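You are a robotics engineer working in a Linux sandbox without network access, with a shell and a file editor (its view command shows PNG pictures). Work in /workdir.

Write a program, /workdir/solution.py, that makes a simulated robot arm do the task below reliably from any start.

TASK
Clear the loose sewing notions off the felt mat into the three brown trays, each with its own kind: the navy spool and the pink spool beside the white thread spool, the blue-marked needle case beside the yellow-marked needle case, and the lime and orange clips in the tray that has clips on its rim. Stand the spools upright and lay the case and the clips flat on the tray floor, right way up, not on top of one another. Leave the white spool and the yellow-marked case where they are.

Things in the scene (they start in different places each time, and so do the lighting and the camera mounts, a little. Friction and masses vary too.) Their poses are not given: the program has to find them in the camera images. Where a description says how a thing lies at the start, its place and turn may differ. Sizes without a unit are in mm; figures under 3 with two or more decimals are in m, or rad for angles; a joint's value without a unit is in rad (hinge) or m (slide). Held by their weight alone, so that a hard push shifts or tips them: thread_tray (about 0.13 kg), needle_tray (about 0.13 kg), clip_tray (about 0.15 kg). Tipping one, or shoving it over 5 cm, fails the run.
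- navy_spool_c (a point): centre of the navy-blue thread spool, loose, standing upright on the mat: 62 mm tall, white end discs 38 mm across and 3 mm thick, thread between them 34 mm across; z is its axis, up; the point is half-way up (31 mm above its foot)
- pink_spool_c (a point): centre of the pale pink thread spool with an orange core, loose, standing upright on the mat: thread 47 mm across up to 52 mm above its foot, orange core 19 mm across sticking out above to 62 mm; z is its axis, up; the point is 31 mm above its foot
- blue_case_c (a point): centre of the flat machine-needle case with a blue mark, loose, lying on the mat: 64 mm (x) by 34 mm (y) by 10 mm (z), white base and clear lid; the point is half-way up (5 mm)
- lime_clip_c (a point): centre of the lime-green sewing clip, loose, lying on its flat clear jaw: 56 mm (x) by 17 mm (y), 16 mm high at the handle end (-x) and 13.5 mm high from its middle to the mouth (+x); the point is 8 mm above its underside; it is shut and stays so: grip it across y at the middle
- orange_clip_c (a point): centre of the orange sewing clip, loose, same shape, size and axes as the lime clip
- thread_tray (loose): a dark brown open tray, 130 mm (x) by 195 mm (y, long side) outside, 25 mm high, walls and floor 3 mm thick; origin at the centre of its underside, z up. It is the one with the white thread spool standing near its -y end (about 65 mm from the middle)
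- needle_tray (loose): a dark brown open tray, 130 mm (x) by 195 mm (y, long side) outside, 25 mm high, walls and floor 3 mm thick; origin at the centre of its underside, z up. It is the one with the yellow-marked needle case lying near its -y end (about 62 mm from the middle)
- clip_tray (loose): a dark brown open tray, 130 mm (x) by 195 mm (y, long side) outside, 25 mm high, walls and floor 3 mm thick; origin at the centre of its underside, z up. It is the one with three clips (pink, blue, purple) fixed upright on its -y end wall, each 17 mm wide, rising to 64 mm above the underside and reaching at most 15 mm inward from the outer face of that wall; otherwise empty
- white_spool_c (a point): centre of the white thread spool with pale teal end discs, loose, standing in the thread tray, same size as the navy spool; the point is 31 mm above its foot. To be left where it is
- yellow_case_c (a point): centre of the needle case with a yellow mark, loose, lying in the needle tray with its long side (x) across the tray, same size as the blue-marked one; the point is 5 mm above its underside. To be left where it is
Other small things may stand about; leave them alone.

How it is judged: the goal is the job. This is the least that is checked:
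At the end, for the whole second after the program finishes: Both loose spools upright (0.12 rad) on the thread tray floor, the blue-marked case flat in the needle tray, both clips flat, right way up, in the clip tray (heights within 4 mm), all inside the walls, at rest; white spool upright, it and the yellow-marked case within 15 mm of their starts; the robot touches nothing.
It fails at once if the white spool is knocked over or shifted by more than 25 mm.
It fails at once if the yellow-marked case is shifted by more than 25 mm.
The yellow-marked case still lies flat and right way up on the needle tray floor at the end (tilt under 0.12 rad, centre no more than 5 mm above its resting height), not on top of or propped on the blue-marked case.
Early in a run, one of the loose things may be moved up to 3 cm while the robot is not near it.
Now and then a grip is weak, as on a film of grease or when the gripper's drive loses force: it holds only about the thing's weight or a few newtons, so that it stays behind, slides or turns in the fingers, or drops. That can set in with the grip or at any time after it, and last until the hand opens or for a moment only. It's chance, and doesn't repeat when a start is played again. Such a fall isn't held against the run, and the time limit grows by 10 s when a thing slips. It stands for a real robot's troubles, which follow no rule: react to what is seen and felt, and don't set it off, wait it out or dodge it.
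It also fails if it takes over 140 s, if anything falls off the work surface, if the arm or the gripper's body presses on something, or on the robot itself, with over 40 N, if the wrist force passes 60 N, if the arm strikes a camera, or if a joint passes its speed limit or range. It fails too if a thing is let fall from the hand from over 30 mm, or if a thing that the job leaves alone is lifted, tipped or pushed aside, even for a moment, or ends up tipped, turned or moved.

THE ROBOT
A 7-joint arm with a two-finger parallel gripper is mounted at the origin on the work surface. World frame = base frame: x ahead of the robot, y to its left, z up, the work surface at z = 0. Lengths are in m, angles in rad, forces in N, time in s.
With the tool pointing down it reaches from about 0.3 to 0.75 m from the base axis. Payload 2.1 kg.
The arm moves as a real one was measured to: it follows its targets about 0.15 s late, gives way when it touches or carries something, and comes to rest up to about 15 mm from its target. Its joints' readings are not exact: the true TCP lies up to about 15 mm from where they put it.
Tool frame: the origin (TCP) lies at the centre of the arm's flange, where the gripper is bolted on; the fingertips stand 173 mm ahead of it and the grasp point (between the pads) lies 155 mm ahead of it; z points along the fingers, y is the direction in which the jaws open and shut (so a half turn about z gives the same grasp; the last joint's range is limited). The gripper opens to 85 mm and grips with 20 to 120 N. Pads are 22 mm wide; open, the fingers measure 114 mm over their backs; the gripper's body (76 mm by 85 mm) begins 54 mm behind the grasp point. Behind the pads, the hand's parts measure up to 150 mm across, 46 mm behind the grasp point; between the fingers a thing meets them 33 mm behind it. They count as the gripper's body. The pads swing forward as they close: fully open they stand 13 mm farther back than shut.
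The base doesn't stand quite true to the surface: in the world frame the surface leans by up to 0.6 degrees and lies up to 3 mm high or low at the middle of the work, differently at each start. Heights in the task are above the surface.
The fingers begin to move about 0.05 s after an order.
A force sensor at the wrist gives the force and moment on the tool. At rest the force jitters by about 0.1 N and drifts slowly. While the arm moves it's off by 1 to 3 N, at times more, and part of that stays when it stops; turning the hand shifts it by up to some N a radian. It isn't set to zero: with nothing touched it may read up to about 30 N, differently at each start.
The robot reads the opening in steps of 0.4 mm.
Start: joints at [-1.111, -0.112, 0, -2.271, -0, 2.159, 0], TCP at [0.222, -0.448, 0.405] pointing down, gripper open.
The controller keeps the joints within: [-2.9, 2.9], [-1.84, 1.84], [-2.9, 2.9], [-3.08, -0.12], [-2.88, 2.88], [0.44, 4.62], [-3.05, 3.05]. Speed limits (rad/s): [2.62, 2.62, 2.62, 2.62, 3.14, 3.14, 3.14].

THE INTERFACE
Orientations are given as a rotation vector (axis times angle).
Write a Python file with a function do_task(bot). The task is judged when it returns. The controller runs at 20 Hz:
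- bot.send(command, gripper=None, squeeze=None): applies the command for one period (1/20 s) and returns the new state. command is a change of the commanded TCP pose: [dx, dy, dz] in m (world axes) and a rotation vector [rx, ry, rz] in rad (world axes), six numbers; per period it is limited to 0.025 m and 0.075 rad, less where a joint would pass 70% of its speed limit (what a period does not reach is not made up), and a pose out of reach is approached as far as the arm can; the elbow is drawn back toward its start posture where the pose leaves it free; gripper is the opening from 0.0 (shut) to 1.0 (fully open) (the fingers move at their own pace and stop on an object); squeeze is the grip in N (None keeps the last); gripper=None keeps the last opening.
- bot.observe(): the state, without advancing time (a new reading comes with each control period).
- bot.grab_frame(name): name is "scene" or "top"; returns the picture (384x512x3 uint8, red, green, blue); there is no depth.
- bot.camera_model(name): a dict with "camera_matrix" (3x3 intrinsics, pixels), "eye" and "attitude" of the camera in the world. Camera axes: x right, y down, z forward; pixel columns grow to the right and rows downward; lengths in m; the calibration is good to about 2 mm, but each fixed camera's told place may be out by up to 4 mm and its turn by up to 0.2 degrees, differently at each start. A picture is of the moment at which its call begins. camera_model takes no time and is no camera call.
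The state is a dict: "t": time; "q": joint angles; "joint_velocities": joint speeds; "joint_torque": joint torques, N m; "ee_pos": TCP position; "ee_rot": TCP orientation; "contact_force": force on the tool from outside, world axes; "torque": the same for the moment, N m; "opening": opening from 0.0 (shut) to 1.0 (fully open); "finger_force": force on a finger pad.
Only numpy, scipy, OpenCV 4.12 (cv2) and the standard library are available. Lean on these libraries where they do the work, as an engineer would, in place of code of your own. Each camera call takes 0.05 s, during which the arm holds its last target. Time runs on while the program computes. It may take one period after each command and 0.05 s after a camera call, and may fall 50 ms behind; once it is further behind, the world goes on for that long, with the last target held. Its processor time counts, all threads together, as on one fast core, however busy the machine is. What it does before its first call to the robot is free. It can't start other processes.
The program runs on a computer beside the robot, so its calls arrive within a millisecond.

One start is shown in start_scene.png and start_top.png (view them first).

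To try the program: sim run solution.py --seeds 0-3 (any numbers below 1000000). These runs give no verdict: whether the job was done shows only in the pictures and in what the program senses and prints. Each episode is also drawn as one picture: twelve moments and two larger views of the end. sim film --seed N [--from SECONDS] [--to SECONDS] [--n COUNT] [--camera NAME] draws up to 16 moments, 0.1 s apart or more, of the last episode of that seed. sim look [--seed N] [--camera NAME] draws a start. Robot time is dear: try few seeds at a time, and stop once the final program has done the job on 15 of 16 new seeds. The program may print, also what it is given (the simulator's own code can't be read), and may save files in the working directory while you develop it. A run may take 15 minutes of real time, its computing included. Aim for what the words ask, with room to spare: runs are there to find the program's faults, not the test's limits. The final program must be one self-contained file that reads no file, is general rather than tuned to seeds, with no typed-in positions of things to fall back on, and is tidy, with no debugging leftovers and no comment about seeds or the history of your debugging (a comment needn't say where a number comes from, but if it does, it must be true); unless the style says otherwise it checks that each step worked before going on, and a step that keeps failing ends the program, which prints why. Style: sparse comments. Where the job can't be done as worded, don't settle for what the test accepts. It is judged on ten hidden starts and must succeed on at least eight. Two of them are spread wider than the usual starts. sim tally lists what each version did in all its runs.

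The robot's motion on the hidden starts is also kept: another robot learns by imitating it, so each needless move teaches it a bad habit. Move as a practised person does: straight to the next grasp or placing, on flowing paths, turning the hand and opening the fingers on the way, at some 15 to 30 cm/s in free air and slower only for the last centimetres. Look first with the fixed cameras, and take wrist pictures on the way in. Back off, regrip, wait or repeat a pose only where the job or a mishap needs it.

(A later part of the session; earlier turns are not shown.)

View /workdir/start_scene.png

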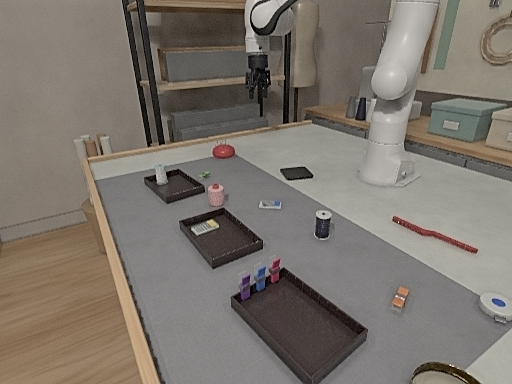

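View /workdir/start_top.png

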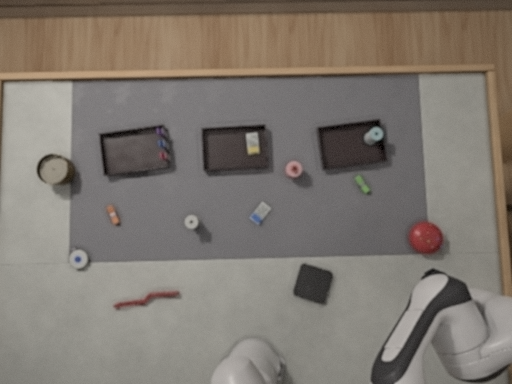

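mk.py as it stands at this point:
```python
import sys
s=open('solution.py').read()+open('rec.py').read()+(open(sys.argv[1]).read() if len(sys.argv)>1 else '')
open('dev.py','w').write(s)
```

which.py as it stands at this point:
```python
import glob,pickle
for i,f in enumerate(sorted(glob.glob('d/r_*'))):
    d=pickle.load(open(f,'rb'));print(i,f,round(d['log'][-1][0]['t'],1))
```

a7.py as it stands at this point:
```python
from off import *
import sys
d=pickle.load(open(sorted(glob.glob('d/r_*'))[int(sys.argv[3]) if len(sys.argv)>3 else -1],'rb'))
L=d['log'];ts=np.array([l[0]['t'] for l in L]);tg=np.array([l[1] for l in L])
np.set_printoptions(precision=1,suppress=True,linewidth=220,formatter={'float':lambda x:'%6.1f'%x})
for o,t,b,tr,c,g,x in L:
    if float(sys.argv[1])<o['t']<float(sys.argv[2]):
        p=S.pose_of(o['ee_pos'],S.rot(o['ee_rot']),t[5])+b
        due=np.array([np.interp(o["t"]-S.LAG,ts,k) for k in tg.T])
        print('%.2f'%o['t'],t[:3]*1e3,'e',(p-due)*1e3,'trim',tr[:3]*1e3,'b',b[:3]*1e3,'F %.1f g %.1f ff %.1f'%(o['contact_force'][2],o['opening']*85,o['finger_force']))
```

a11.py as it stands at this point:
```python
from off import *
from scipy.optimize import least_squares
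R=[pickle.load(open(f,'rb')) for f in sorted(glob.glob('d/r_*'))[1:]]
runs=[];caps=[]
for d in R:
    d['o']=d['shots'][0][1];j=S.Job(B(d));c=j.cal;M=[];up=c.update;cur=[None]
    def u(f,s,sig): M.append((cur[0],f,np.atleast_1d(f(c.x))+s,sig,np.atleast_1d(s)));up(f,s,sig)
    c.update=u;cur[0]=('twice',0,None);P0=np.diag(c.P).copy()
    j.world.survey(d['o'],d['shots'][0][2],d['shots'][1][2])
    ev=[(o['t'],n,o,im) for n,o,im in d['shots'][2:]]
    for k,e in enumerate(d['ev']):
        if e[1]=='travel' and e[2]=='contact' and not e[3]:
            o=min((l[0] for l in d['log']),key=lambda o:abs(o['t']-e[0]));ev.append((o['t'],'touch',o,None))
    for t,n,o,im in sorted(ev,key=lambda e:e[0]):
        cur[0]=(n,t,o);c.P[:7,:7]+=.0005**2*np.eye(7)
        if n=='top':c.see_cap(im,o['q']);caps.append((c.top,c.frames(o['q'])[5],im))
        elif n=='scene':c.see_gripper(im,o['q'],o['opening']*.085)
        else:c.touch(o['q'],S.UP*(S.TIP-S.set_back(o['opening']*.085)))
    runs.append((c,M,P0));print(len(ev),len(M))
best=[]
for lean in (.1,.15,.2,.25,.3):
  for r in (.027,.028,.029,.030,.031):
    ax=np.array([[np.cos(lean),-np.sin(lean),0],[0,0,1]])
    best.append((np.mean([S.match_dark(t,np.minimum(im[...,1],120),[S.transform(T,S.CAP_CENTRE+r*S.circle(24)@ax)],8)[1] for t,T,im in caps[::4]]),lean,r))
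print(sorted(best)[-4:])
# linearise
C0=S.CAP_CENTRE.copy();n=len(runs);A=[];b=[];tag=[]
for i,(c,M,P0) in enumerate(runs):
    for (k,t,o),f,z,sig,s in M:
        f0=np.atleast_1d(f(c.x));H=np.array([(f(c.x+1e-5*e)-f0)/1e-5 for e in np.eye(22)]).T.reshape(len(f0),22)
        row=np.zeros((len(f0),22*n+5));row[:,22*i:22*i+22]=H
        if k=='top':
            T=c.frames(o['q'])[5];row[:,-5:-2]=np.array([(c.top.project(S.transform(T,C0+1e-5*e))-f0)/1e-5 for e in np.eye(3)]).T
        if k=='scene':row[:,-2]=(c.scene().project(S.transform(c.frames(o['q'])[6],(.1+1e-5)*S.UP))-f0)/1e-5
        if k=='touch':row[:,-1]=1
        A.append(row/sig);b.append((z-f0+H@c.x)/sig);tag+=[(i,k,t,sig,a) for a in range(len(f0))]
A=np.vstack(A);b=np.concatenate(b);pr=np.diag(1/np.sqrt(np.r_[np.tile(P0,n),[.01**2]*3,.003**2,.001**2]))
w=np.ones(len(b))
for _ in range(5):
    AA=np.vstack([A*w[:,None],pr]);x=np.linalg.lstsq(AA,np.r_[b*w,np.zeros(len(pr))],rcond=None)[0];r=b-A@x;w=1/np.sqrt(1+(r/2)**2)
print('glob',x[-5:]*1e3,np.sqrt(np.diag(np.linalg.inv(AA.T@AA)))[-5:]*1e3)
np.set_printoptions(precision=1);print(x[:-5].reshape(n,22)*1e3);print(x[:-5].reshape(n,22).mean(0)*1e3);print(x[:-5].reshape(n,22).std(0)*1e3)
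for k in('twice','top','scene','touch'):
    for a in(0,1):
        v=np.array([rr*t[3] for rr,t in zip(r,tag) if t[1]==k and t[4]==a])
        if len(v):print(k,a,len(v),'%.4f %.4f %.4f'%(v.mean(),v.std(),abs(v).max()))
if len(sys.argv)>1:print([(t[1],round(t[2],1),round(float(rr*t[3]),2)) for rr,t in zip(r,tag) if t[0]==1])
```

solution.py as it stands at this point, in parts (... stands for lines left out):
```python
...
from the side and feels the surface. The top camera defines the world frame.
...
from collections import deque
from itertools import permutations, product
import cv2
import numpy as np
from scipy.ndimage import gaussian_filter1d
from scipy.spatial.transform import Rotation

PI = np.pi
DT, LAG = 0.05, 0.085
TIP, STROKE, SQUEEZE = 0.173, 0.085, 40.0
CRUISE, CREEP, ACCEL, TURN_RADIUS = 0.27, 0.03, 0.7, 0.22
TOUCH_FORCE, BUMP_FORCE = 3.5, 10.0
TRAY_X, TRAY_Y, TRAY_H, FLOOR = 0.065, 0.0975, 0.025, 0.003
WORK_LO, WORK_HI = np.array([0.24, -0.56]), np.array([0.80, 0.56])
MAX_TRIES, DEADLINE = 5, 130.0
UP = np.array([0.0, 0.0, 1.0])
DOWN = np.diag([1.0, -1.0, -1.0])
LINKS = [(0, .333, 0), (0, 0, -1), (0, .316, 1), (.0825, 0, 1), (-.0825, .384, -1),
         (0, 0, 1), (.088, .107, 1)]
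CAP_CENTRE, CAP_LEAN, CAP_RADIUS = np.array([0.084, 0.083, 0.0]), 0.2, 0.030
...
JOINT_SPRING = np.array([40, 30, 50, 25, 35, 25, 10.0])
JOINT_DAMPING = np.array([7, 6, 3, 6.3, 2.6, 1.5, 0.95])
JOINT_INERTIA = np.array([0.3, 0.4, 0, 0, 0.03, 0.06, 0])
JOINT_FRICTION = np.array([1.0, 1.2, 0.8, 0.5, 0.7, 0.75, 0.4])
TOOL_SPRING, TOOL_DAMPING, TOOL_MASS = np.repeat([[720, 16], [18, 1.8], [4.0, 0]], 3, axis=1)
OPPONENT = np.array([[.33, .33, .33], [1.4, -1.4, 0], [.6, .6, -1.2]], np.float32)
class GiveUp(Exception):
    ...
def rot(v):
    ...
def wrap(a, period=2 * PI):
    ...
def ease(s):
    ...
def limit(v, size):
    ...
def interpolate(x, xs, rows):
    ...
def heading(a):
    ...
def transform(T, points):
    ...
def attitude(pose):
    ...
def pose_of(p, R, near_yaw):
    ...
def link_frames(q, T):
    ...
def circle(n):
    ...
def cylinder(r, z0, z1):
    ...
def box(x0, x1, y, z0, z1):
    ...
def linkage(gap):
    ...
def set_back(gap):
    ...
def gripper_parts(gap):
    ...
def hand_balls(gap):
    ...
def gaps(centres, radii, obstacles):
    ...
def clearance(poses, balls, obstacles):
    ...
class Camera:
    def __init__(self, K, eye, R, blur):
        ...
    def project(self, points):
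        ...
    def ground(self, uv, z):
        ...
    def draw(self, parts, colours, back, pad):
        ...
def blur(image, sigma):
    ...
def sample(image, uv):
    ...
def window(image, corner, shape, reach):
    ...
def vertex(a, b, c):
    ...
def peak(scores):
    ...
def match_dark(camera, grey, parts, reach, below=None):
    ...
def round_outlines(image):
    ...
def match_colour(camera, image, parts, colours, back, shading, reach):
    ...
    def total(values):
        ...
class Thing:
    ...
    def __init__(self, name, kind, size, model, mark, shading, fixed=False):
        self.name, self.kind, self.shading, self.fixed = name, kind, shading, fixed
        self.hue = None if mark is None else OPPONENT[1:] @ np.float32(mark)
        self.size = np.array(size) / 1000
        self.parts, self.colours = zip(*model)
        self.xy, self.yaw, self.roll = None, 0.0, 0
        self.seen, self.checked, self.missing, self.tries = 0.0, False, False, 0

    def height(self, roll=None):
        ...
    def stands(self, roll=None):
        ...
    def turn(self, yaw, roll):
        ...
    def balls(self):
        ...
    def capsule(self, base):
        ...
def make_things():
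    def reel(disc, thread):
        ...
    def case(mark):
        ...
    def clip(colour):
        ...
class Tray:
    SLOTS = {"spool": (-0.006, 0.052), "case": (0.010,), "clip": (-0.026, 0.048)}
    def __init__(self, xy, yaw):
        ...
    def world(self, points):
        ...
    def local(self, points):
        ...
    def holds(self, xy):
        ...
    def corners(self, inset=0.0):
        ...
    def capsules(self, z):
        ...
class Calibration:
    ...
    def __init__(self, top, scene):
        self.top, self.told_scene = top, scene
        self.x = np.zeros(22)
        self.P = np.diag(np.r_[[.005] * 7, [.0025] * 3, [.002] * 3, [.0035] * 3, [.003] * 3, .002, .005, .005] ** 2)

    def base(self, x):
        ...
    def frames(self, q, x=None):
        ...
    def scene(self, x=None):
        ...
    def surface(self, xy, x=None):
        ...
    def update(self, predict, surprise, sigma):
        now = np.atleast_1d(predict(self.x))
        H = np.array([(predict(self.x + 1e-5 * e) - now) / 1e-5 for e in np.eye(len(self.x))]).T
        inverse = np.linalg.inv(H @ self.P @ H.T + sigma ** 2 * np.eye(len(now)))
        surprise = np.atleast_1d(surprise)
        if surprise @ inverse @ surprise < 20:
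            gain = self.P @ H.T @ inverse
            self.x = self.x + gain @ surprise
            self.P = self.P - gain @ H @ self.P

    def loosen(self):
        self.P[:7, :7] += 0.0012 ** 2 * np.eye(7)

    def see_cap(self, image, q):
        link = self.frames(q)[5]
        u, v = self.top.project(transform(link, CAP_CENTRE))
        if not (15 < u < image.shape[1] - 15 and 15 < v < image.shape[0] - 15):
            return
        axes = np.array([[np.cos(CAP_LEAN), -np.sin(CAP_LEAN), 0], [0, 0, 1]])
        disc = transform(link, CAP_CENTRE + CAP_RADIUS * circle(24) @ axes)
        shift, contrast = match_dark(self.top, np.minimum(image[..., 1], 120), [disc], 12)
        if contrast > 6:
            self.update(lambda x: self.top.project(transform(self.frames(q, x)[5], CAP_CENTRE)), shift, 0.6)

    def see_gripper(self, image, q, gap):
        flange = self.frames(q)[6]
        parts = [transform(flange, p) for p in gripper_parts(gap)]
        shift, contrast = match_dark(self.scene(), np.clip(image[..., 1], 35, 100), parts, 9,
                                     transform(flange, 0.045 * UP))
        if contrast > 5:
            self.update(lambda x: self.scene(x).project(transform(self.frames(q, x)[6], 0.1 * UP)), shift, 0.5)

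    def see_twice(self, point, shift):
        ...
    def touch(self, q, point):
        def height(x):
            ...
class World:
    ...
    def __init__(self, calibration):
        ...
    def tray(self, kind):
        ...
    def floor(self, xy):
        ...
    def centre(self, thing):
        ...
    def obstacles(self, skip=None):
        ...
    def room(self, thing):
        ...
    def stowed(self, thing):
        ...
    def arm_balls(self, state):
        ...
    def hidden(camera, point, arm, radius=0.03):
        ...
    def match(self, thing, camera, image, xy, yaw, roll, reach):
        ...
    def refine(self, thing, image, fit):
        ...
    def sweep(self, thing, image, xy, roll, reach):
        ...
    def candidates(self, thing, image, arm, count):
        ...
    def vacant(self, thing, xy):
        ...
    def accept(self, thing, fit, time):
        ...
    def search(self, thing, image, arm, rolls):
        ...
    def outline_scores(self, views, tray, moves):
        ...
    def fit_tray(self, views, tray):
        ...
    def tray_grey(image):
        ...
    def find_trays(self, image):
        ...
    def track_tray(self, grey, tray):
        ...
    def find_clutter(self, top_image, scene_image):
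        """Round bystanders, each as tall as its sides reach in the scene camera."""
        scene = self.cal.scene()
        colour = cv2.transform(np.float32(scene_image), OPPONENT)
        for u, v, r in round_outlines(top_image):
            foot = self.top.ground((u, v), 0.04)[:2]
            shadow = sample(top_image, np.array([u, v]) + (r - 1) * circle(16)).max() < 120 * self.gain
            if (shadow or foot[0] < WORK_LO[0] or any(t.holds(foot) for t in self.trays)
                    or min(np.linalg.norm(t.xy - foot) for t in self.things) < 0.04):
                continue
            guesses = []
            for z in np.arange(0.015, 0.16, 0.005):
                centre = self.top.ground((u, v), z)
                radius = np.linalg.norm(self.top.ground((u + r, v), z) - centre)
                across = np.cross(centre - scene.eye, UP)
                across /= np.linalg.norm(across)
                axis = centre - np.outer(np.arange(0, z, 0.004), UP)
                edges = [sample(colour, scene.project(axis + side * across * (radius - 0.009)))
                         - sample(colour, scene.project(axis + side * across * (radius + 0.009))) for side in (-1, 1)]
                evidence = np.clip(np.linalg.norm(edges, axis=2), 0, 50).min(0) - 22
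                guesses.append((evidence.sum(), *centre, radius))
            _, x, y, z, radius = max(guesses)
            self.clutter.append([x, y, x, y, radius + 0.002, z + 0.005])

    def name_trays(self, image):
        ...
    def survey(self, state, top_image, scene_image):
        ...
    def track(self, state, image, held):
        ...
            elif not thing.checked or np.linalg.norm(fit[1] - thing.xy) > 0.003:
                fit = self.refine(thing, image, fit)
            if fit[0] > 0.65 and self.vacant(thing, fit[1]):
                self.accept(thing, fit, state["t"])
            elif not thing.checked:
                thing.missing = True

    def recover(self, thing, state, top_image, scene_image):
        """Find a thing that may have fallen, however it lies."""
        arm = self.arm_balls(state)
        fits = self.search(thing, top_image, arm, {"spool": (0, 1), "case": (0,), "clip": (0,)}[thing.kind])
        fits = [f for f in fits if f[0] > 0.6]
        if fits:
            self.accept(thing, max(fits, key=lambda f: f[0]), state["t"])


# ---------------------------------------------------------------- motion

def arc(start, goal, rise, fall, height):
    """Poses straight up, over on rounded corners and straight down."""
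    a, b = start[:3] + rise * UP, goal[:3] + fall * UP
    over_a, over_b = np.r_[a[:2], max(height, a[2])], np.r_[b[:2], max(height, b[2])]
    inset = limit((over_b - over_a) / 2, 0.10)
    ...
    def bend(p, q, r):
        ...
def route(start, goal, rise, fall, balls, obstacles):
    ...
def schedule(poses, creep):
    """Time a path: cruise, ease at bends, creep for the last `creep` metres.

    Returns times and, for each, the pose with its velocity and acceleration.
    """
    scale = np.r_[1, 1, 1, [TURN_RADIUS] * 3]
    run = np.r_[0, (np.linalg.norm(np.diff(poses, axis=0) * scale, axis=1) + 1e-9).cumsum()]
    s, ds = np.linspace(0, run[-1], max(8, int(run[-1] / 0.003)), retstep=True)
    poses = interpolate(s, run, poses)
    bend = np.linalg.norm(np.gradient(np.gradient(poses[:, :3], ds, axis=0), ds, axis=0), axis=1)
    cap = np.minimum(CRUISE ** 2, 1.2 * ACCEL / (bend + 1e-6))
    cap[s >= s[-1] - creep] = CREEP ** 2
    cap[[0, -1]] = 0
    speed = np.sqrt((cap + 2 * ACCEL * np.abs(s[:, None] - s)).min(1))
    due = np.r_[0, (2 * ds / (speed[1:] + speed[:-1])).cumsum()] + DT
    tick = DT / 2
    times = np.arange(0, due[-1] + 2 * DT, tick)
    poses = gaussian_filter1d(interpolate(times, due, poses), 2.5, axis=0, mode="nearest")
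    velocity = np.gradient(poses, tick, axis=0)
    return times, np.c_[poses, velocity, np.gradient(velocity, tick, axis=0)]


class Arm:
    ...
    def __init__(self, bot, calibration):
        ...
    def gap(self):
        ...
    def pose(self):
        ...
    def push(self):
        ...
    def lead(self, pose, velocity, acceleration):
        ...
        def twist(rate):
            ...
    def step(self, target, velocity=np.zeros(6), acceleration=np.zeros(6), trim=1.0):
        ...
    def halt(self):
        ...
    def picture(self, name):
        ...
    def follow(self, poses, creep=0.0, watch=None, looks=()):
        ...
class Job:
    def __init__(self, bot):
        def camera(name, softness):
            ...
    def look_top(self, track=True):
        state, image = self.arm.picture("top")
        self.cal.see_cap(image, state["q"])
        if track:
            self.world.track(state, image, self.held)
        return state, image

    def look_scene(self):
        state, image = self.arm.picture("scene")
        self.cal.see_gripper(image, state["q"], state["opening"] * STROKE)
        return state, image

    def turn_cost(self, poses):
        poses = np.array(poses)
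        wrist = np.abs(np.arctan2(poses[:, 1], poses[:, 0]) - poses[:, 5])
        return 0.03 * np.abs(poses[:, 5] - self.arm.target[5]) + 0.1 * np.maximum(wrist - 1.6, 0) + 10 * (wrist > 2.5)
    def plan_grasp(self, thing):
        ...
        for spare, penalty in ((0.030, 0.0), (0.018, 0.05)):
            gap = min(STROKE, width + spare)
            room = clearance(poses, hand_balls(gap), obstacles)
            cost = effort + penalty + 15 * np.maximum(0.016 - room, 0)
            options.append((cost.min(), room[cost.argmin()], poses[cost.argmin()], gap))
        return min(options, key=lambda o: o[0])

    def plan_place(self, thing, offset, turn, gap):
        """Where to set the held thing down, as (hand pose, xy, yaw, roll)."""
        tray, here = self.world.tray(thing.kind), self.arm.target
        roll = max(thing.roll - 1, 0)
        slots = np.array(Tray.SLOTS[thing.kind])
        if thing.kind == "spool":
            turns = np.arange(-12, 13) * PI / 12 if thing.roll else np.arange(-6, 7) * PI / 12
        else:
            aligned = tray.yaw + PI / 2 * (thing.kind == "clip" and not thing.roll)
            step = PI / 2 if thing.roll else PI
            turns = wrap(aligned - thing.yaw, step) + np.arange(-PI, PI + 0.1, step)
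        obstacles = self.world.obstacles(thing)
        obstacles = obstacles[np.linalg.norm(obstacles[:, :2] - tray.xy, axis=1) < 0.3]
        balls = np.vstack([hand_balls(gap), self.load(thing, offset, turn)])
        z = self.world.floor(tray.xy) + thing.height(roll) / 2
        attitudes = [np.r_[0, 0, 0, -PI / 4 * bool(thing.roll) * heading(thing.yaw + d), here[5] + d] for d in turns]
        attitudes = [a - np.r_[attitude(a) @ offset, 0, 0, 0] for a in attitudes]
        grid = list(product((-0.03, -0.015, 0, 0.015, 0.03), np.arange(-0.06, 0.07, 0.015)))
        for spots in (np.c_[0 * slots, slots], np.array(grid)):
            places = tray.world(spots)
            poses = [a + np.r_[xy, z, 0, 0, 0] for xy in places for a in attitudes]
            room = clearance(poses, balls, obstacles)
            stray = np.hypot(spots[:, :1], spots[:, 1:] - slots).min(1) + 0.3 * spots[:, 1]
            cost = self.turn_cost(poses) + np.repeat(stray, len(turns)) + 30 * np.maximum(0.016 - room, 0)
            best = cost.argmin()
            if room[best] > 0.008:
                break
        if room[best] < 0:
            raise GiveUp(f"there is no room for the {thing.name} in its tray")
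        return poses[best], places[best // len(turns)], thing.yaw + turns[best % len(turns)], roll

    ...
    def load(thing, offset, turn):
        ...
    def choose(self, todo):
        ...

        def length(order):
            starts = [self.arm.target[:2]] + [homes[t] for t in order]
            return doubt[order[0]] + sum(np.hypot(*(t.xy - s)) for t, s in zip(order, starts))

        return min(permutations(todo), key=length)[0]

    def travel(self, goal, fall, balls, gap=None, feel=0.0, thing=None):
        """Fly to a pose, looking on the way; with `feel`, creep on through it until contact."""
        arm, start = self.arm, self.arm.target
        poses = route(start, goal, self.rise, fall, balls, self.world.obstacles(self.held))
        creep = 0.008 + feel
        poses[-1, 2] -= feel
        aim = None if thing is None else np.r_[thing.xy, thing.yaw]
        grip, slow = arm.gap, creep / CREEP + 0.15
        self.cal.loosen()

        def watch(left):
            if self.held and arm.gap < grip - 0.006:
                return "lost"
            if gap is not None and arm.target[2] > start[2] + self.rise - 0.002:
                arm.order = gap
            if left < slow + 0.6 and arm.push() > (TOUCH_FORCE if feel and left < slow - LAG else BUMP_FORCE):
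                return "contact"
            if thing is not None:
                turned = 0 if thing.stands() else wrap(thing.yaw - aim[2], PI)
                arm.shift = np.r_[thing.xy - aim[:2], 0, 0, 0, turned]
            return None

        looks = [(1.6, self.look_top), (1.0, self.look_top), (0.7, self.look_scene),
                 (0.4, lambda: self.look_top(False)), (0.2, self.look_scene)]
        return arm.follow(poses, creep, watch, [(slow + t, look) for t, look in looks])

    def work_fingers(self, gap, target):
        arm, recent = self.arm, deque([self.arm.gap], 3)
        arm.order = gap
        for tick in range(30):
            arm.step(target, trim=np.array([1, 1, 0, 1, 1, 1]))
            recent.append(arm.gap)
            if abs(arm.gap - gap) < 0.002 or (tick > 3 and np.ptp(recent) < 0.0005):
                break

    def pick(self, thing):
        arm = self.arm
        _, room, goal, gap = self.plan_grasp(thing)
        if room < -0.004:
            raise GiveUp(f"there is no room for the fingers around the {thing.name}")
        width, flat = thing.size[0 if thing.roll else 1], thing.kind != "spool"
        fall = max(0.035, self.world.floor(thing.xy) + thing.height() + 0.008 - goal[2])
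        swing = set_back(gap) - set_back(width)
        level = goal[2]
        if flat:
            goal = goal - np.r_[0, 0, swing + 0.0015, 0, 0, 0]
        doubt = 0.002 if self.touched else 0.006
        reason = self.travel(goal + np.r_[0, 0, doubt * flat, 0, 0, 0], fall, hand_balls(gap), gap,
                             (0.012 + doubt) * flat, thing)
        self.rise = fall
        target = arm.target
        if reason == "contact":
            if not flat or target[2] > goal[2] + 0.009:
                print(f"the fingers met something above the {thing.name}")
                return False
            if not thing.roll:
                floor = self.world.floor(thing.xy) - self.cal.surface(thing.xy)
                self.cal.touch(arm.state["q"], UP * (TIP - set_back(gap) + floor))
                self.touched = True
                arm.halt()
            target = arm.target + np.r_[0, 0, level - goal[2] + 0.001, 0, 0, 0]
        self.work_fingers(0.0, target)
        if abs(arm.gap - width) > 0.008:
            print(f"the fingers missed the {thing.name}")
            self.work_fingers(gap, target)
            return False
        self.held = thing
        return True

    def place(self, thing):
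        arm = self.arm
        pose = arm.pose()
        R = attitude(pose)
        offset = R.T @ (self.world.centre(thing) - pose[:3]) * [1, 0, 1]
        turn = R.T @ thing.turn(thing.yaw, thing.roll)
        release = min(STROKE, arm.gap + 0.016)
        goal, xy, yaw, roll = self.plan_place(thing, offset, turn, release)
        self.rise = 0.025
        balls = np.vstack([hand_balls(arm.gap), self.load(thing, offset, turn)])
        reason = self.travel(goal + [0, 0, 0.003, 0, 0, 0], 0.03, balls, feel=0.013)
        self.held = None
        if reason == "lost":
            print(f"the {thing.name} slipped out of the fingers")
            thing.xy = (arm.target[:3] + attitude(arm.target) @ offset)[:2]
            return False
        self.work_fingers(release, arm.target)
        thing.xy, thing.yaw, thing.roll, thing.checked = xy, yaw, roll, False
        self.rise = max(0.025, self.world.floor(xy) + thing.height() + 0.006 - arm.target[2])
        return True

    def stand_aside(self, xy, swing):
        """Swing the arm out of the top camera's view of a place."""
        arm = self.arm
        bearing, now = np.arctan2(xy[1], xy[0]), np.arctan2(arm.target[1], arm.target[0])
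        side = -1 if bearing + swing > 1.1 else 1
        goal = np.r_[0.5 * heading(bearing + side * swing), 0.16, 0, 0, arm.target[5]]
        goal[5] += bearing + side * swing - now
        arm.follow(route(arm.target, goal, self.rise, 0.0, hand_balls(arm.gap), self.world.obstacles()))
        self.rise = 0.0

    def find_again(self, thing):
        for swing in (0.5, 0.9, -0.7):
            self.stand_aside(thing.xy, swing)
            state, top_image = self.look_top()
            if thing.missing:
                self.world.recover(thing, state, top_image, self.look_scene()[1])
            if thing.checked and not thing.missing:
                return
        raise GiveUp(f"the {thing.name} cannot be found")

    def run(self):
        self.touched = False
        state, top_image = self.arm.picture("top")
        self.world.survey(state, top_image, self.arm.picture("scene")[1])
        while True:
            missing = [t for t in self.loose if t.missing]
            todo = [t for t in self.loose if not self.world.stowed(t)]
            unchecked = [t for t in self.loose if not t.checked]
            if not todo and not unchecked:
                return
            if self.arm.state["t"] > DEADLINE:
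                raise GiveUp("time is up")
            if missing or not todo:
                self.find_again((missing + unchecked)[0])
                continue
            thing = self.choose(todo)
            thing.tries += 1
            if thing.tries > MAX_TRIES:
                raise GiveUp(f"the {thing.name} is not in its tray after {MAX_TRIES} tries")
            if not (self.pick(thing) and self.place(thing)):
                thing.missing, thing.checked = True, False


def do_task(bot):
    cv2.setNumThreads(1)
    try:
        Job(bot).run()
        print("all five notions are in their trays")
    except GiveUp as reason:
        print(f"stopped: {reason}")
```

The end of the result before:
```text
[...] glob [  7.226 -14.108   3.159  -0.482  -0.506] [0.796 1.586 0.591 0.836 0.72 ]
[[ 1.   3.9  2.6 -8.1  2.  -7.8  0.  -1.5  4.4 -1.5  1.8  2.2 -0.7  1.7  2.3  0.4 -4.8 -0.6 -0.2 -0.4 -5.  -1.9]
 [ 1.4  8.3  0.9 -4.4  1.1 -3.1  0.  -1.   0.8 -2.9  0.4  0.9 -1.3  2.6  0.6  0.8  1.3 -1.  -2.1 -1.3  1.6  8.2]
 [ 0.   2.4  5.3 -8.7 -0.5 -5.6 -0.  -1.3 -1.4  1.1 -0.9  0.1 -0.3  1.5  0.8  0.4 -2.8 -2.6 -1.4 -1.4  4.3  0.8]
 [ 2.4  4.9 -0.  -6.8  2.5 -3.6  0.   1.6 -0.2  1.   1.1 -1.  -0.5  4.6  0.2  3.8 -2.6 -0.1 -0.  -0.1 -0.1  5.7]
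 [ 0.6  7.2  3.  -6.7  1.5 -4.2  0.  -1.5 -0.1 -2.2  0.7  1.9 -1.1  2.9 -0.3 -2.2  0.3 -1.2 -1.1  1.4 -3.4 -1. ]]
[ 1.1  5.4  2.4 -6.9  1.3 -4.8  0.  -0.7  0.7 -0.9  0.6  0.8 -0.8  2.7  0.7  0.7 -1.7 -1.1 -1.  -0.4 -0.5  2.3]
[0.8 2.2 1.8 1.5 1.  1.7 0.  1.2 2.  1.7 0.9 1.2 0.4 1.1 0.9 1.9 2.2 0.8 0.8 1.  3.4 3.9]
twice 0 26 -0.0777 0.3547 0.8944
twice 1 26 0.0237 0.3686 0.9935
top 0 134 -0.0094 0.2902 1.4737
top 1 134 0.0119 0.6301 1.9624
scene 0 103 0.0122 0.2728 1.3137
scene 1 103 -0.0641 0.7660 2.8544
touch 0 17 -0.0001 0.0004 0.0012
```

```bash
cd /workdir; sed -i 's/CAP_CENTRE, CAP_LEAN, CAP_RADIUS = .*/CAP_CENTRE, CAP_LEAN, CAP_RADIUS = np.array([0.090, 0.076, 0.002]), 0.1, 0.0315/' solution.py; python3 - <<'E'
s=open('a11.py').read()
s=s.replace("(.1,.15,.2,.25,.3)","(-.05,0,.05,.1,.15)").replace("(.027,.028,.029,.030,.031)","(.03,.031,.0315,.032,.033)")
s=s.replace("22*n+5","22*n+G+5").replace("A=[];b=[]","G=16;A=[];b=[]")
s=s.replace("        if k=='touch'","""        if o is not None:
            row[:,22*n:22*n+7]=H[:,:7]*o['joint_torque'];row[:,22*n+7:22*n+14]=H[:,:7]*np.tanh(o['joint_velocities']/.03)
            if k!='touch':row[:,22*n+14+(k=='top')]=H[:,:7]@o['joint_velocities']
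        if k=='touch'""")
s=s.replace("np.tile(P0,n),","np.tile(P0,n),[.0005**2]*4,[.002**2]*3,[.002**2]*7,[.03**2]*2,").replace("x[-5:]*1e3,np.sqrt(np.diag(np.linalg.inv(AA.T@AA)))[-5:]*1e3","np.c_[x[22*n:],np.sqrt(np.diag(np.linalg.inv(AA.T@AA)))[22*n:]].T*1e3").replace("x[:-5]","x[:22*n]")
open('a11.py','w').write(s)
E
python3 a11.py
```

```text
45 49
50 55
48 53
49 53
67 70
[(np.float64(21.270857320513045), 0.1, 0.032), (np.float64(21.658061817714145), 0.1, 0.0315), (np.float64(22.009905542646134), 0.15, 0.0315), (np.float64(22.3541627066476), 0.15, 0.032)]
glob [[ 0.001 -0.054 -0.179 -0.389 -0.008 -2.466 -0.    -0.339 -0.199  0.159 -0.192 -0.059  1.354  0.     0.166  0.659 -0.656 -2.978  1.175 -1.101 -0.435]
 [ 0.158  0.036  0.122  0.121  1.35   1.263  2.     0.303  0.424  0.26   0.467  1.367  1.219  2.     1.274  1.05   0.988  1.591  0.606  0.856  0.729]]
[[ 1.1 -0.1  4.4 -4.  -0.4 -2.8 -0.  -0.8  3.4 -0.9  2.1  1.4  0.  -1.   1.4  0.5 -4.  -0.6  0.1  0.1 -4.8 -2.3]
 [ 1.4  2.5  2.1 -2.   0.9  0.9 -0.  -0.3  0.7 -1.   0.4  0.2 -1.4 -0.1 -1.   0.3  1.3 -1.5 -2.8 -0.8  1.1  8.3]
 [ 0.8 -0.8  5.7 -1.6  0.9 -5.4  0.   0.2 -1.1  0.4 -1.3  0.1 -0.5  1.3  1.1  0.  -2.8 -1.3 -2.1 -1.4  3.   0.8]
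 [ 3.   1.9  1.5  0.   0.8 -1.1 -0.   2.3  0.4  1.4  0.3 -1.5 -0.4  3.4 -0.4  3.3 -1.9  1.   0.1 -0.  -1.   5.5]
 [-0.2  1.2  4.3 -3.5  2.1 -0.2 -0.  -1.2  0.3 -1.8  0.3  0.6 -1.6  0.5 -2.2 -2.6 -0.1 -0.9 -1.7  2.2 -3.4 -2.1]]
[ 1.2  0.9  3.6 -2.2  0.8 -1.7 -0.   0.   0.7 -0.4  0.4  0.2 -0.8  0.8 -0.2  0.3 -1.5 -0.7 -1.3 -0.  -1.   2. ]
[1.1 1.2 1.6 1.4 0.8 2.2 0.  1.2 1.5 1.1 1.1 0.9 0.6 1.5 1.3 1.9 1.9 0.9 1.2 1.2 2.9 4.2]
twice 0 26 -0.0577 0.3167 0.7982
twice 1 26 0.0107 0.3939 1.0459
top 0 134 -0.0008 0.1377 0.5130
top 1 134 -0.0067 0.1282 0.3655
scene 0 103 0.0014 0.2174 0.7649
scene 1 103 -0.0887 0.7681 2.2724
touch 0 17 -0.0000 0.0003 0.0007
```

```bash
cd /workdir; cat > p.py <<'E'
exec(open('p1.py').read())
rep("np.array([0.090, 0.076, 0.002]), 0.1, 0.0315","np.array([0.0895, 0.074, 0.002]), 0.15, 0.032")
rep("0.173, 0.085, 40.0","0.173, 0.085, 30.0")
rep("        self.x = np.zeros(22)\n","        self.x = np.r_[USUAL_SAG, np.zeros(15)]\n")
rep("CAP_CENTRE, CAP_LEAN, CAP_RADIUS =","USUAL_SAG = [0, 0.0025, 0, -0.008, 0, -0.005, 0]\nCAP_CENTRE, CAP_LEAN, CAP_RADIUS =")
rep("[[.005] * 7,","[[.004] * 7,")
rep("0.0012 ** 2","0.0007 ** 2")
rep("sigma ** 2 * np.eye(len(now))","np.square(sigma) * np.eye(len(now))")
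rep("CAP_CENTRE)), shift, 0.6)","CAP_CENTRE)), shift, 0.4)")
rep("0.1 * UP)), shift, 0.5)","0.1 * UP)),\n                        shift, (0.5, 1.2))")
rep("0, 50).min(0) - 22","0, 40).min(0) - 15")
rep("z + 0.005])","z + 0.01])")
rep("    cap[s >= s[-1] - creep] = CREEP ** 2\n","""    if creep:
        cap = np.minimum(cap, CREEP ** 2 + 0.8 * ACCEL * np.maximum(s[-1] - creep - s, 0))
""")
a=s.index("    def travel(");b=s.index("def do_task")
s=s[:a]+'''    def travel(self, goal, fall, balls, gap=None, feel=0.0, thing=None):
        """Fly to a pose, looking on the way; with `feel`, creep on through it until contact."""
        arm, start = self.arm, self.arm.target
        poses = route(start, goal, self.rise, fall, balls, self.world.obstacles(self.held))
        creep = 0.005 + feel
        poses[-1, 2] -= feel
        aim = None if thing is None else np.r_[thing.xy, thing.yaw]
        grip, slow = arm.gap, creep / CREEP + 0.15
        self.cal.loosen()

        def watch(left):
            if self.held and arm.gap < grip - 0.006:
                return "lost"
            if gap is not None and arm.target[2] > start[2] + self.rise - 0.002:
                arm.order = gap
            if left < slow + 0.8 and arm.push() > (TOUCH_FORCE if feel and left < slow else BUMP_FORCE):
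                return "contact"
            if thing is not None:
                turned = 0 if thing.stands() else wrap(thing.yaw - aim[2], PI)
                arm.shift = np.r_[thing.xy - aim[:2], 0, 0, 0, turned]
            return None

        looks = [(1.7, self.look_top), (1.15, self.look_top), (0.85, lambda: self.look_scene(thing)),
                 (0.55, lambda: self.look_top(False)), (0.3, self.look_scene)]
        return arm.follow(poses, creep, watch, [(slow + t, look) for t, look in looks])

    def work_fingers(self, gap, lift=0.0):
        arm, start, recent = self.arm, self.arm.target, deque([self.arm.gap], 3)
        arm.order = gap
        for tick in range(1, 30):
            rate = np.r_[0, 0, lift / (3 * DT), 0, 0, 0]
            arm.step(start + rate * DT * min(tick, 3), rate * (tick <= 3), trim=np.array([1, 1, 0, 1, 1, 1]))
            recent.append(arm.gap)
            if abs(arm.gap - gap) < 0.002 or (tick > 4 and np.ptp(recent) < 0.0005):
                break

    def pick(self, thing):
        arm = self.arm
        _, room, goal, gap = self.plan_grasp(thing)
        if room < -0.008:
            raise GiveUp(f"there is no room for the fingers around the {thing.name}")
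        width, flat = thing.size[0 if thing.roll else 1], thing.kind != "spool"
        fall = max(0.035, self.world.floor(thing.xy) + thing.height() + 0.008 - goal[2])
        if arm.gap < width and np.hypot(*(arm.target - goal)[:2]) < 0.04:
            self.work_fingers(gap)
        # Flat things are taken from the surface itself: touch it, and ease off as the pads swing forward.
        ease_off = flat * (set_back(gap) - set_back(width) + 0.0015)
        goal = goal + np.r_[0, 0, 0.002 * flat - ease_off, 0, 0, 0]
        reason = self.travel(goal, fall, hand_balls(gap), gap, 0.016 * flat, thing)
        self.rise = fall
        if reason == "contact":
            if not flat or arm.target[2] > goal[2] + 0.007 and self.world.room(thing) > 0:
                print(f"the fingers met something above the {thing.name}")
                return False
            if not thing.roll and arm.target[2] < goal[2] + 0.007:
                floor = self.world.floor(thing.xy) - self.cal.surface(thing.xy)
                self.cal.touch(arm.state["q"], UP * (TIP - set_back(gap) + floor))
                arm.halt()
        self.work_fingers(0.0, ease_off)
        if abs(arm.gap - width) > 0.009:
            print(f"the fingers missed the {thing.name}")
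            self.work_fingers(gap)
            return False
        self.held = thing
        return True

    def place(self, thing):
        arm, pose = self.arm, self.arm.pose()
        R = attitude(pose)
        offset = R.T @ (self.world.centre(thing) - pose[:3]) * [1, 0, 1]
        turn = R.T @ thing.turn(thing.yaw, thing.roll)
        release = min(STROKE, arm.gap + 0.016)
        self.rise = 0.045 if thing.stands() else 0.025
        blocked = []
        for _ in range(3):
            goal, xy, yaw, roll = self.plan_place(thing, pose[5], offset, turn, release, blocked)
            balls = np.vstack([hand_balls(arm.gap), self.load(thing, offset, turn)])
            reason = self.travel(goal + [0, 0, 0.002, 0, 0, 0], 0.03, balls, feel=0.014)
            if reason == "lost":
                self.work_fingers(0.0)
                if arm.gap < 0.008:
                    print(f"the {thing.name} slipped out of the fingers")
                    self.held, self.rise = None, 0.02
                    return False
                print(f"the {thing.name} slid down in the fingers")
                offset = offset + turn[:, 2] * (0.008 - thing.size[2] / 2 - offset @ turn[:, 2])
            elif arm.target[2] > goal[2] + 0.038:
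                print(f"the {thing.name} met something above its place")
                blocked.append([*xy, *xy, 0.01, arm.target[2]])
            else:
                break
        else:
            raise GiveUp(f"the {thing.name} cannot be set down")
        self.held = None
        self.work_fingers(release)
        thing.xy, thing.yaw, thing.roll, thing.checked = xy, yaw, roll, False
        self.rise = max(0.025, self.world.floor(xy) + thing.height() + 0.006 - arm.target[2])
        return True

    def stayed_put(self, thing):
        """Whether the scene camera shows a thing that has just slipped lying as it did before."""
        if thing.roll or np.hypot(*(self.arm.target[:2] - thing.xy)) > 0.025:
            return False
        score, xy = self.world.glimpse(thing, *self.look_scene(), 5)
        return score > max(0.6, thing.likeness - 0.12) and np.linalg.norm(xy - thing.xy) < 0.007

    def stand_aside(self, xy, swing):
        """Swing the arm out of the top camera's view of a place."""
        arm = self.arm
        bearing, now = np.arctan2(xy[1], xy[0]), np.arctan2(arm.target[1], arm.target[0])
        bearing += swing if bearing + swing < 1.1 else -swing
        goal = np.r_[0.5 * heading(bearing), 0.16, 0, 0, arm.target[5] + bearing - now]
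        arm.follow(route(arm.target, goal, self.rise, 0.0, hand_balls(arm.gap), self.world.obstacles()))
        self.rise = 0.0

    def find_again(self, thing, near):
        for swing in (0.5, 0.9, -0.7):
            self.stand_aside(near, swing)
            self.world.settle(self.arm.picture, thing)
            if thing.checked:
                return
        raise GiveUp(f"the {thing.name} cannot be found")

    def run(self):
        state, top_image = self.arm.picture("top")
        self.world.survey(state, top_image, self.arm.picture("scene")[1])
        while True:
            missing = [t for t in self.loose if t.missing]
            todo = [t for t in self.loose if not self.world.stowed(t)]
            unchecked = [t for t in self.loose if not t.checked]
            if not todo and not unchecked:
                return
            if self.arm.state["t"] > DEADLINE:
                raise GiveUp("time is up")
            if missing or not todo:
                thing = (missing + unchecked)[0]
                self.find_again(thing, thing.xy)
                continue
            thing = self.choose(todo)
            thing.tries += 1
            if thing.tries > MAX_TRIES:
                raise GiveUp(f"the {thing.name} is not in its tray after {MAX_TRIES} tries")
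            if not self.pick(thing):
                thing.missing, thing.checked = True, False
            elif not self.place(thing) and not self.stayed_put(thing):
                thing.xy, thing.missing, thing.checked = self.arm.target[:2], True, False


'''+s[b:]
rep("""    def look_scene(self):
        state, image = self.arm.picture("scene")
        self.cal.see_gripper(image, state["q"], state["opening"] * STROKE)
""","""    def look_scene(self, thing=None):
        state, image = self.arm.picture("scene")
        self.cal.see_gripper(image, state["q"], state["opening"] * STROKE)
        if thing is not None and not thing.roll:
            score, xy = self.world.glimpse(thing, state, image, 14)
            if (score > 0.65 and 0.008 < np.linalg.norm(xy - thing.xy) < 0.036 and state["t"] > thing.seen + 0.4
                    and self.world.vacant(thing, xy)):
                thing.xy = xy
            thing.likeness = score
""")
rep("""        self.seen, self.checked, self.missing, self.tries = 0.0, False, False, 0
""","""        self.seen, self.likeness, self.tries = 0.0, 0.0, 0
        self.checked, self.missing = False, False
""")
rep("def plan_place(self, thing, offset, turn, gap):","def plan_place(self, thing, hand_yaw, offset, turn, gap, blocked):")
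rep("tray, here = self.world.tray(thing.kind), self.arm.target","tray = self.world.tray(thing.kind)")
rep("""        obstacles = self.world.obstacles(thing)
        obstacles = obst""","""        obstacles = np.array([*self.world.obstacles(thing), *blocked])
        obstacles = obst""")
rep("here[5] + d] for d","hand_yaw + d] for d")
a=s.index("    def recover(");b=s.index("# ---------------------------------------------------------------- motion")
s=s[:a]+'''    def glimpse(self, thing, state, image, reach):
        """Score and place of a thing in the scene camera, if the arm is not in front of it."""
        scene = self.cal.scene()
        if self.hidden(scene, self.centre(thing), self.arm_balls(state), 0.005):
            return 0.0, thing.xy
        return self.match(thing, scene, image, thing.xy, thing.yaw, thing.roll, reach)[:2]

    def settle(self, picture, thing):
        """Check on everything, and search for a thing that may have fallen, however it lies."""
        state, top_image = picture("top")
        self.track(state, top_image, None)
        if thing.missing:
            scene_image = picture("scene")[1]
            fits = self.search(thing, top_image, self.arm_balls(state), {"spool": (0, 1), "case": (0,), "clip": (0, 1)}[thing.kind])
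            fits = [f for f in fits if f[0] > 0.6]
            if fits:
                self.accept(thing, max(fits, key=lambda f: f[0]), state["t"])


'''+s[b:]
open('solution.py','w').write(s)
E
python3 p.py; cat > h_drop.py <<'E'

def hook(r):
    rng=np.random.default_rng(int(r.b.observe()['contact_force'][0]*1e4)%2**31);send=r.send;st={'t0':None,'done':set(),'open':0}
    def s2(c,gripper=None,squeeze=None):
        j=r.job;t=r.b.observe()['t']
        if j.held and j.held.name not in st['done'] and len(st['done'])<NDROP:
            if st['t0'] is None: st['t0']=t+rng.uniform(.7,1.7)
            if t>st['t0']: st['done'].add(j.held.name);st['t0']=None;st['open']=4;print('   DROP',j.held.name,round(t,1));r.ev.append((t,'drop',j.held.name));st['g']=r.b.observe()['opening']+.04
        if st['open']: st['open']-=1;gripper=st['g']
        return send(c,gripper=gripper,squeeze=squeeze)
    r.send=s2
NDROP=5
E
python3 mk.py h_drop.py; sim run dev.py --seeds 6-7
```

```text
seed 6: ran (23.19 s, 0.79 s of it while the program computed)
  peaks (forces smoothed over 0.04 s; joint_speed as a share of its limit): {'wrist_N': 15.38, 'joint_speed': 0.42}
  printed:
       travel contact [ 0.   0.4 -0.2  2.  -1.7 -2.6]
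    3.4 pick blue case True roll 0 gap 32.8 err [ 1.6 -1.3] z 0.2
       4.6 saw navy spool score 0.94 roll 0 moved [-17.7  -9.6] turned 0.00
       DROP blue case 4.7
       travel lost [ -85.   -46.9   55.6    2.3   -2.7 -779.3]
    the blue case slipped out of the fingers
    5.2 place blue case False
       7.4 saw blue case score 0.90 roll 0 moved [-14.4  -5.2] turned 0.95
       travel None [ 0.9 -0.6  1.4 -0.4  2.7 -2.6]
    9.5 pick navy spool True roll 0 gap 33.5 err [-0.2 -0.1] z 16.7
       DROP navy spool 10.7
       travel contact [-1.4 -0.6  3.4  1.2  0.7 -2.3]
    12.2 place navy spool True
       travel contact [ 2.2 -0.  10.9 -3.4 -9.2 -1.4]
    the fingers met something above the lime clip
    15.1 pick lime clip False roll 0 gap 47.0 err [ 2.2 -0. ] z 9.9
       16.8 saw navy spool score 0.84 roll 0 moved [-175.   177.5] turned 0.79
    stopped: the lime clip cannot be found
seed 7: ran (48.81 s, 1.16 s of it while the program computed)
  peaks (forces smoothed over 0.04 s; joint_speed as a share of its limit): {'wrist_N': 15.22, 'joint_speed': 0.43}
  printed:
       travel contact [ 0.7  1.  -1.7  0.4 -0.2 -0.6]
    4.0 pick orange clip True roll 0 gap 16.0 err [ 2.6 -0.5] z 1.0
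       5.1 saw blue case score 0.94 roll 0 moved [23.1  8. ] turned 0.00
       DROP orange clip 5.6
       travel lost [-31.4  60.5  53.1   0.9   1.3 334. ]
    the orange clip slipped out of the fingers
    6.1 place orange clip False
       8.1 saw orange clip score 0.88 roll 0 moved [ 7.3 34.1] turned -1.49
       travel contact [ 0.1  0.3 -1.2  2.7 -0.6 -1.7]
    10.8 pick blue case True roll 0 gap 32.8 err [ 2.4 -0.3] z -0.2
       DROP blue case 11.6
       travel lost [ -96.4   17.7   54.1    5.5   -0.3 -815.1]
    the blue case slipped out of the fingers
    12.1 place blue case False
       14.1 saw blue case score 0.89 roll 0 moved [-19.6   1.1] turned 0.48
       travel None [-1.1 -0.2  0.3 -1.2  2.6 -0.6]
    16.2 pick pink spool True roll 0 gap 46.0 err [-0.2 -0.5] z 15.8
       DROP pink spool 17.1
       travel lost [ -86.9  -21.5   78.4    6.6    1.2 -678. ]
    the pink spool slipped out of the fingers
    17.8 place pink spool False
       19.6 saw pink spool score 0.88 roll 0 moved [-25.9   9.9] turned 0.00
       travel None [-0.4 -1.2  0.6 -4.4  0.5  4.1]
    22.8 pick pink spool True roll 0 gap 46.0 err [-0.2 -0.4] z 16.6
       travel contact [-1.3  0.4 -1.6  4.6  3.4 -1.8]
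    25.2 place pink spool True
       travel contact [-0.3 -0.2 -2.1  5.   0.1 -6.1]
    29.0 pick blue case True roll 0 gap 32.8 err [-1.3  7.8] z 0.2
       travel contact [-0.8  0.2 -1.7  2.5  1.1 -1.9]
    31.5 place blue case True
       32.5 saw pink spool score 0.85 roll 0 moved [0.5 3.7] turned 0.00
       33.0 saw blue case score 0.94 roll 0 moved [ 2.8 -0.9] turned -0.04
       travel contact [ 0.2 -0.6 -2.2 -3.9  0.7 -1.1]
    34.8 pick lime clip True roll 0 gap 16.0 err [-1.  -8.8] z 0.8
       DROP lime clip 35.9
       travel lost [-2.9  0.6 22.4  4.8  5.1 -2.5]
    the lime clip slipped out of the fingers
    36.4 place lime clip False
       38.7 saw lime clip score 0.83 roll 0 moved [33.5 11.1] turned 0.21
       travel None [-0.8  0.9  0.7  4.2  1.6  0. ]
    41.3 pick navy spool True roll 0 gap 33.5 err [-0.2  0.5] z 17.7
       DROP navy spool 42.4
       travel contact [ 0.1 -0.4  1.3 -3.7 -3.   0.7]
    45.0 place navy spool True
       47.4 saw navy spool score 0.89 roll 0 moved [-3.5  0.3] turned 0.00
    all five notions are in their trays
seed 6 drawn, picture: /workdir/pics/film_23_6.png
seed 7 drawn, picture: /workdir/pics/film_23_7.png
2 run
```

View /workdir/pics/film_23_6.png

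View /workdir/pics/film_23_7.png

```bash
cd /workdir; python3 which.py | tail -2; python3 a7.py 10.5 12.3 6 | cut -c1-30,140-
```

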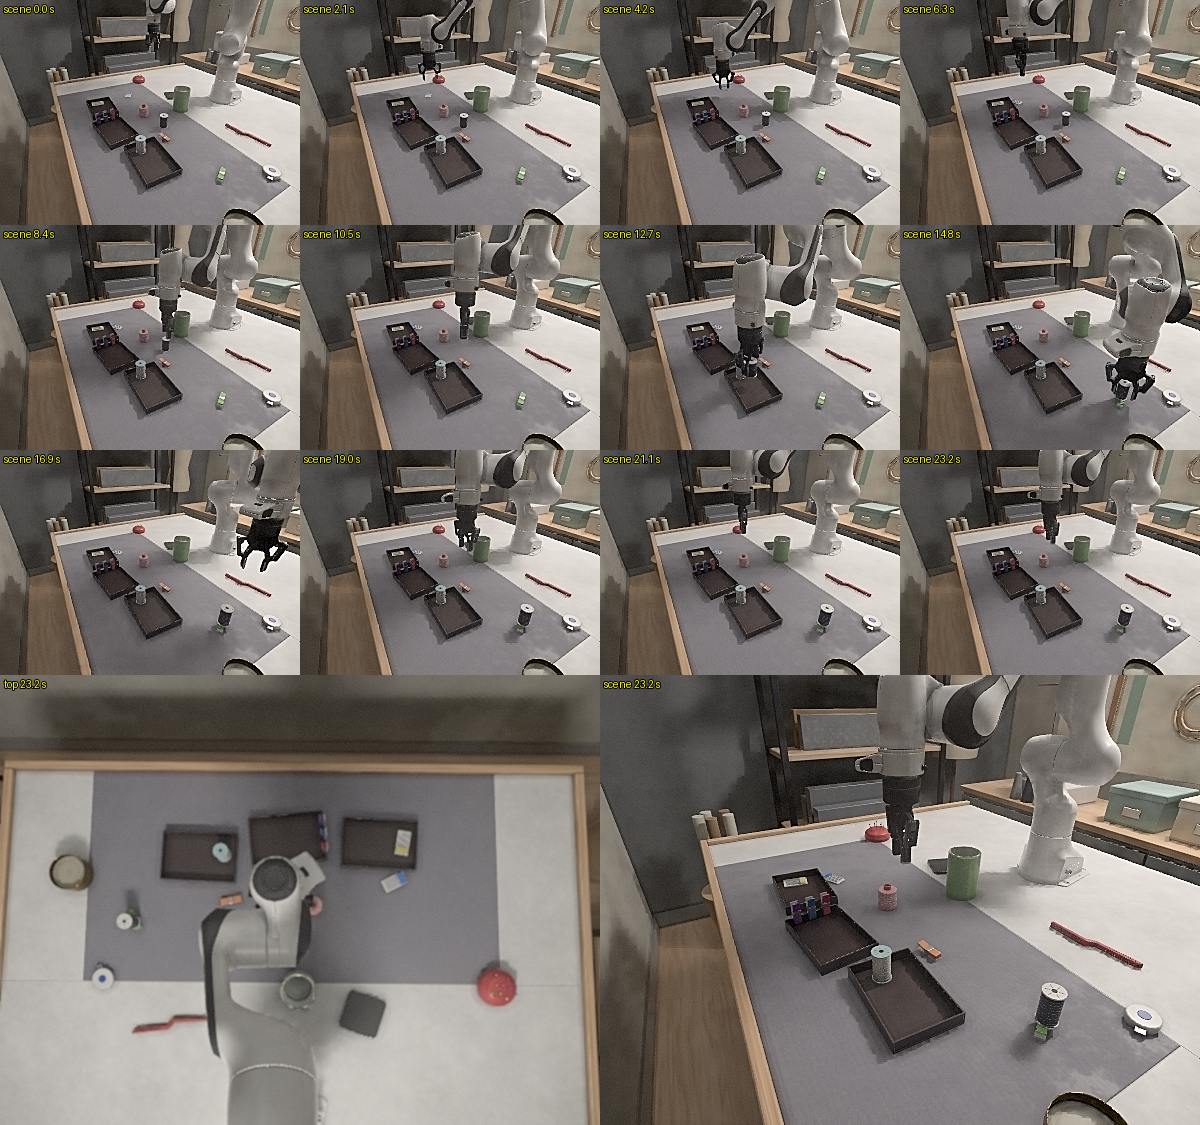

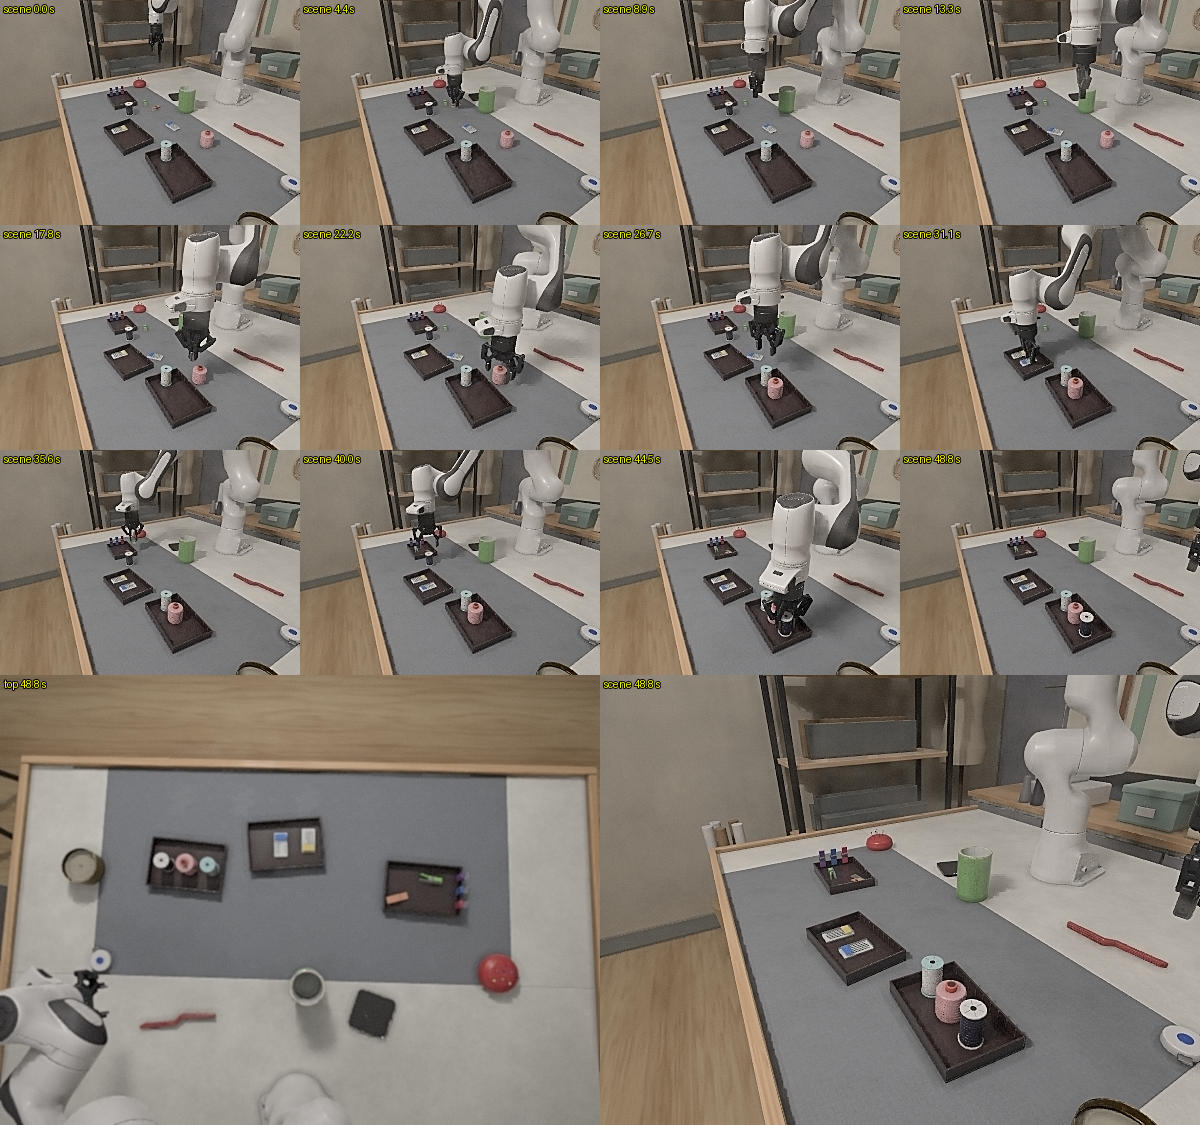

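```text
6 d/r_1799222412224.pkl 21.7
7 d/r_1799222500458.pkl 47.4
10.54 [ 515.6  134.4  117.1] e5 ff 29.9
10.59 [ 523.3  141.5  117.3] e5 ff 29.9
10.64 [ 530.9  148.7  117.3] e5 ff 29.9
10.69 [ 538.5  155.8  117.3] e5 ff 29.9
10.74 [ 550.0  166.4  117.2] e.5 ff 29.9
10.84 [ 561.5  177.1  116.7] e1 ff 0.4
10.89 [ 569.2  184.4  115.9] e1 ff 0.4
10.94 [ 576.9  191.6  114.6] e1 ff 0.4
10.99 [ 584.6  198.8  112.5] e1 ff 0.4
11.04 [ 595.6  209.1  108.0] e5 ff 32.9
11.14 [ 605.5  218.2  101.4] e5 ff 32.9
11.19 [ 611.1  223.5   95.8] e5 ff 33.0
11.24 [ 615.8  227.9   89.4] e5 ff 33.0
11.29 [ 619.5  231.3   82.4] e5 ff 33.0
11.34 [ 623.1  234.7   71.4] e5 ff 33.0
11.44 [ 624.9  236.4   60.7] e5 ff 33.0
11.49 [ 625.4  236.9   54.2] e5 ff 33.0
11.54 [ 625.6  237.1   48.4] e5 ff 33.0
11.59 [ 625.7  237.1   40.8] e5 ff 33.0
11.69 [ 625.7  237.1   34.9] e5 ff 33.0
11.74 [ 625.7  237.1   31.7] e5 ff 33.0
11.79 [ 625.7  237.1   29.2] e5 ff 33.0
11.84 [ 625.7  237.1   27.2] e5 ff 33.0
11.89 [ 625.7  237.1   25.4] e5 ff 33.0
11.94 [ 625.7  237.1   23.8] e5 ff 33.0
11.99 [ 625.7  237.1   22.3] e.5 ff 32.9
12.04 [ 624.3  236.5   25.7] e5 ff 33.5
12.09 [ 624.3  236.5   25.7] e2 ff 0.2
12.14 [ 624.3  236.5   25.7] e7 ff 0.3
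12.19 [ 624.3  236.5   25.7] e5 ff 0.4
12.24 [ 624.3  236.5   26.6] e5 ff 0.4
12.29 [ 624.3  236.5   28.1] e5 ff 0.4
```

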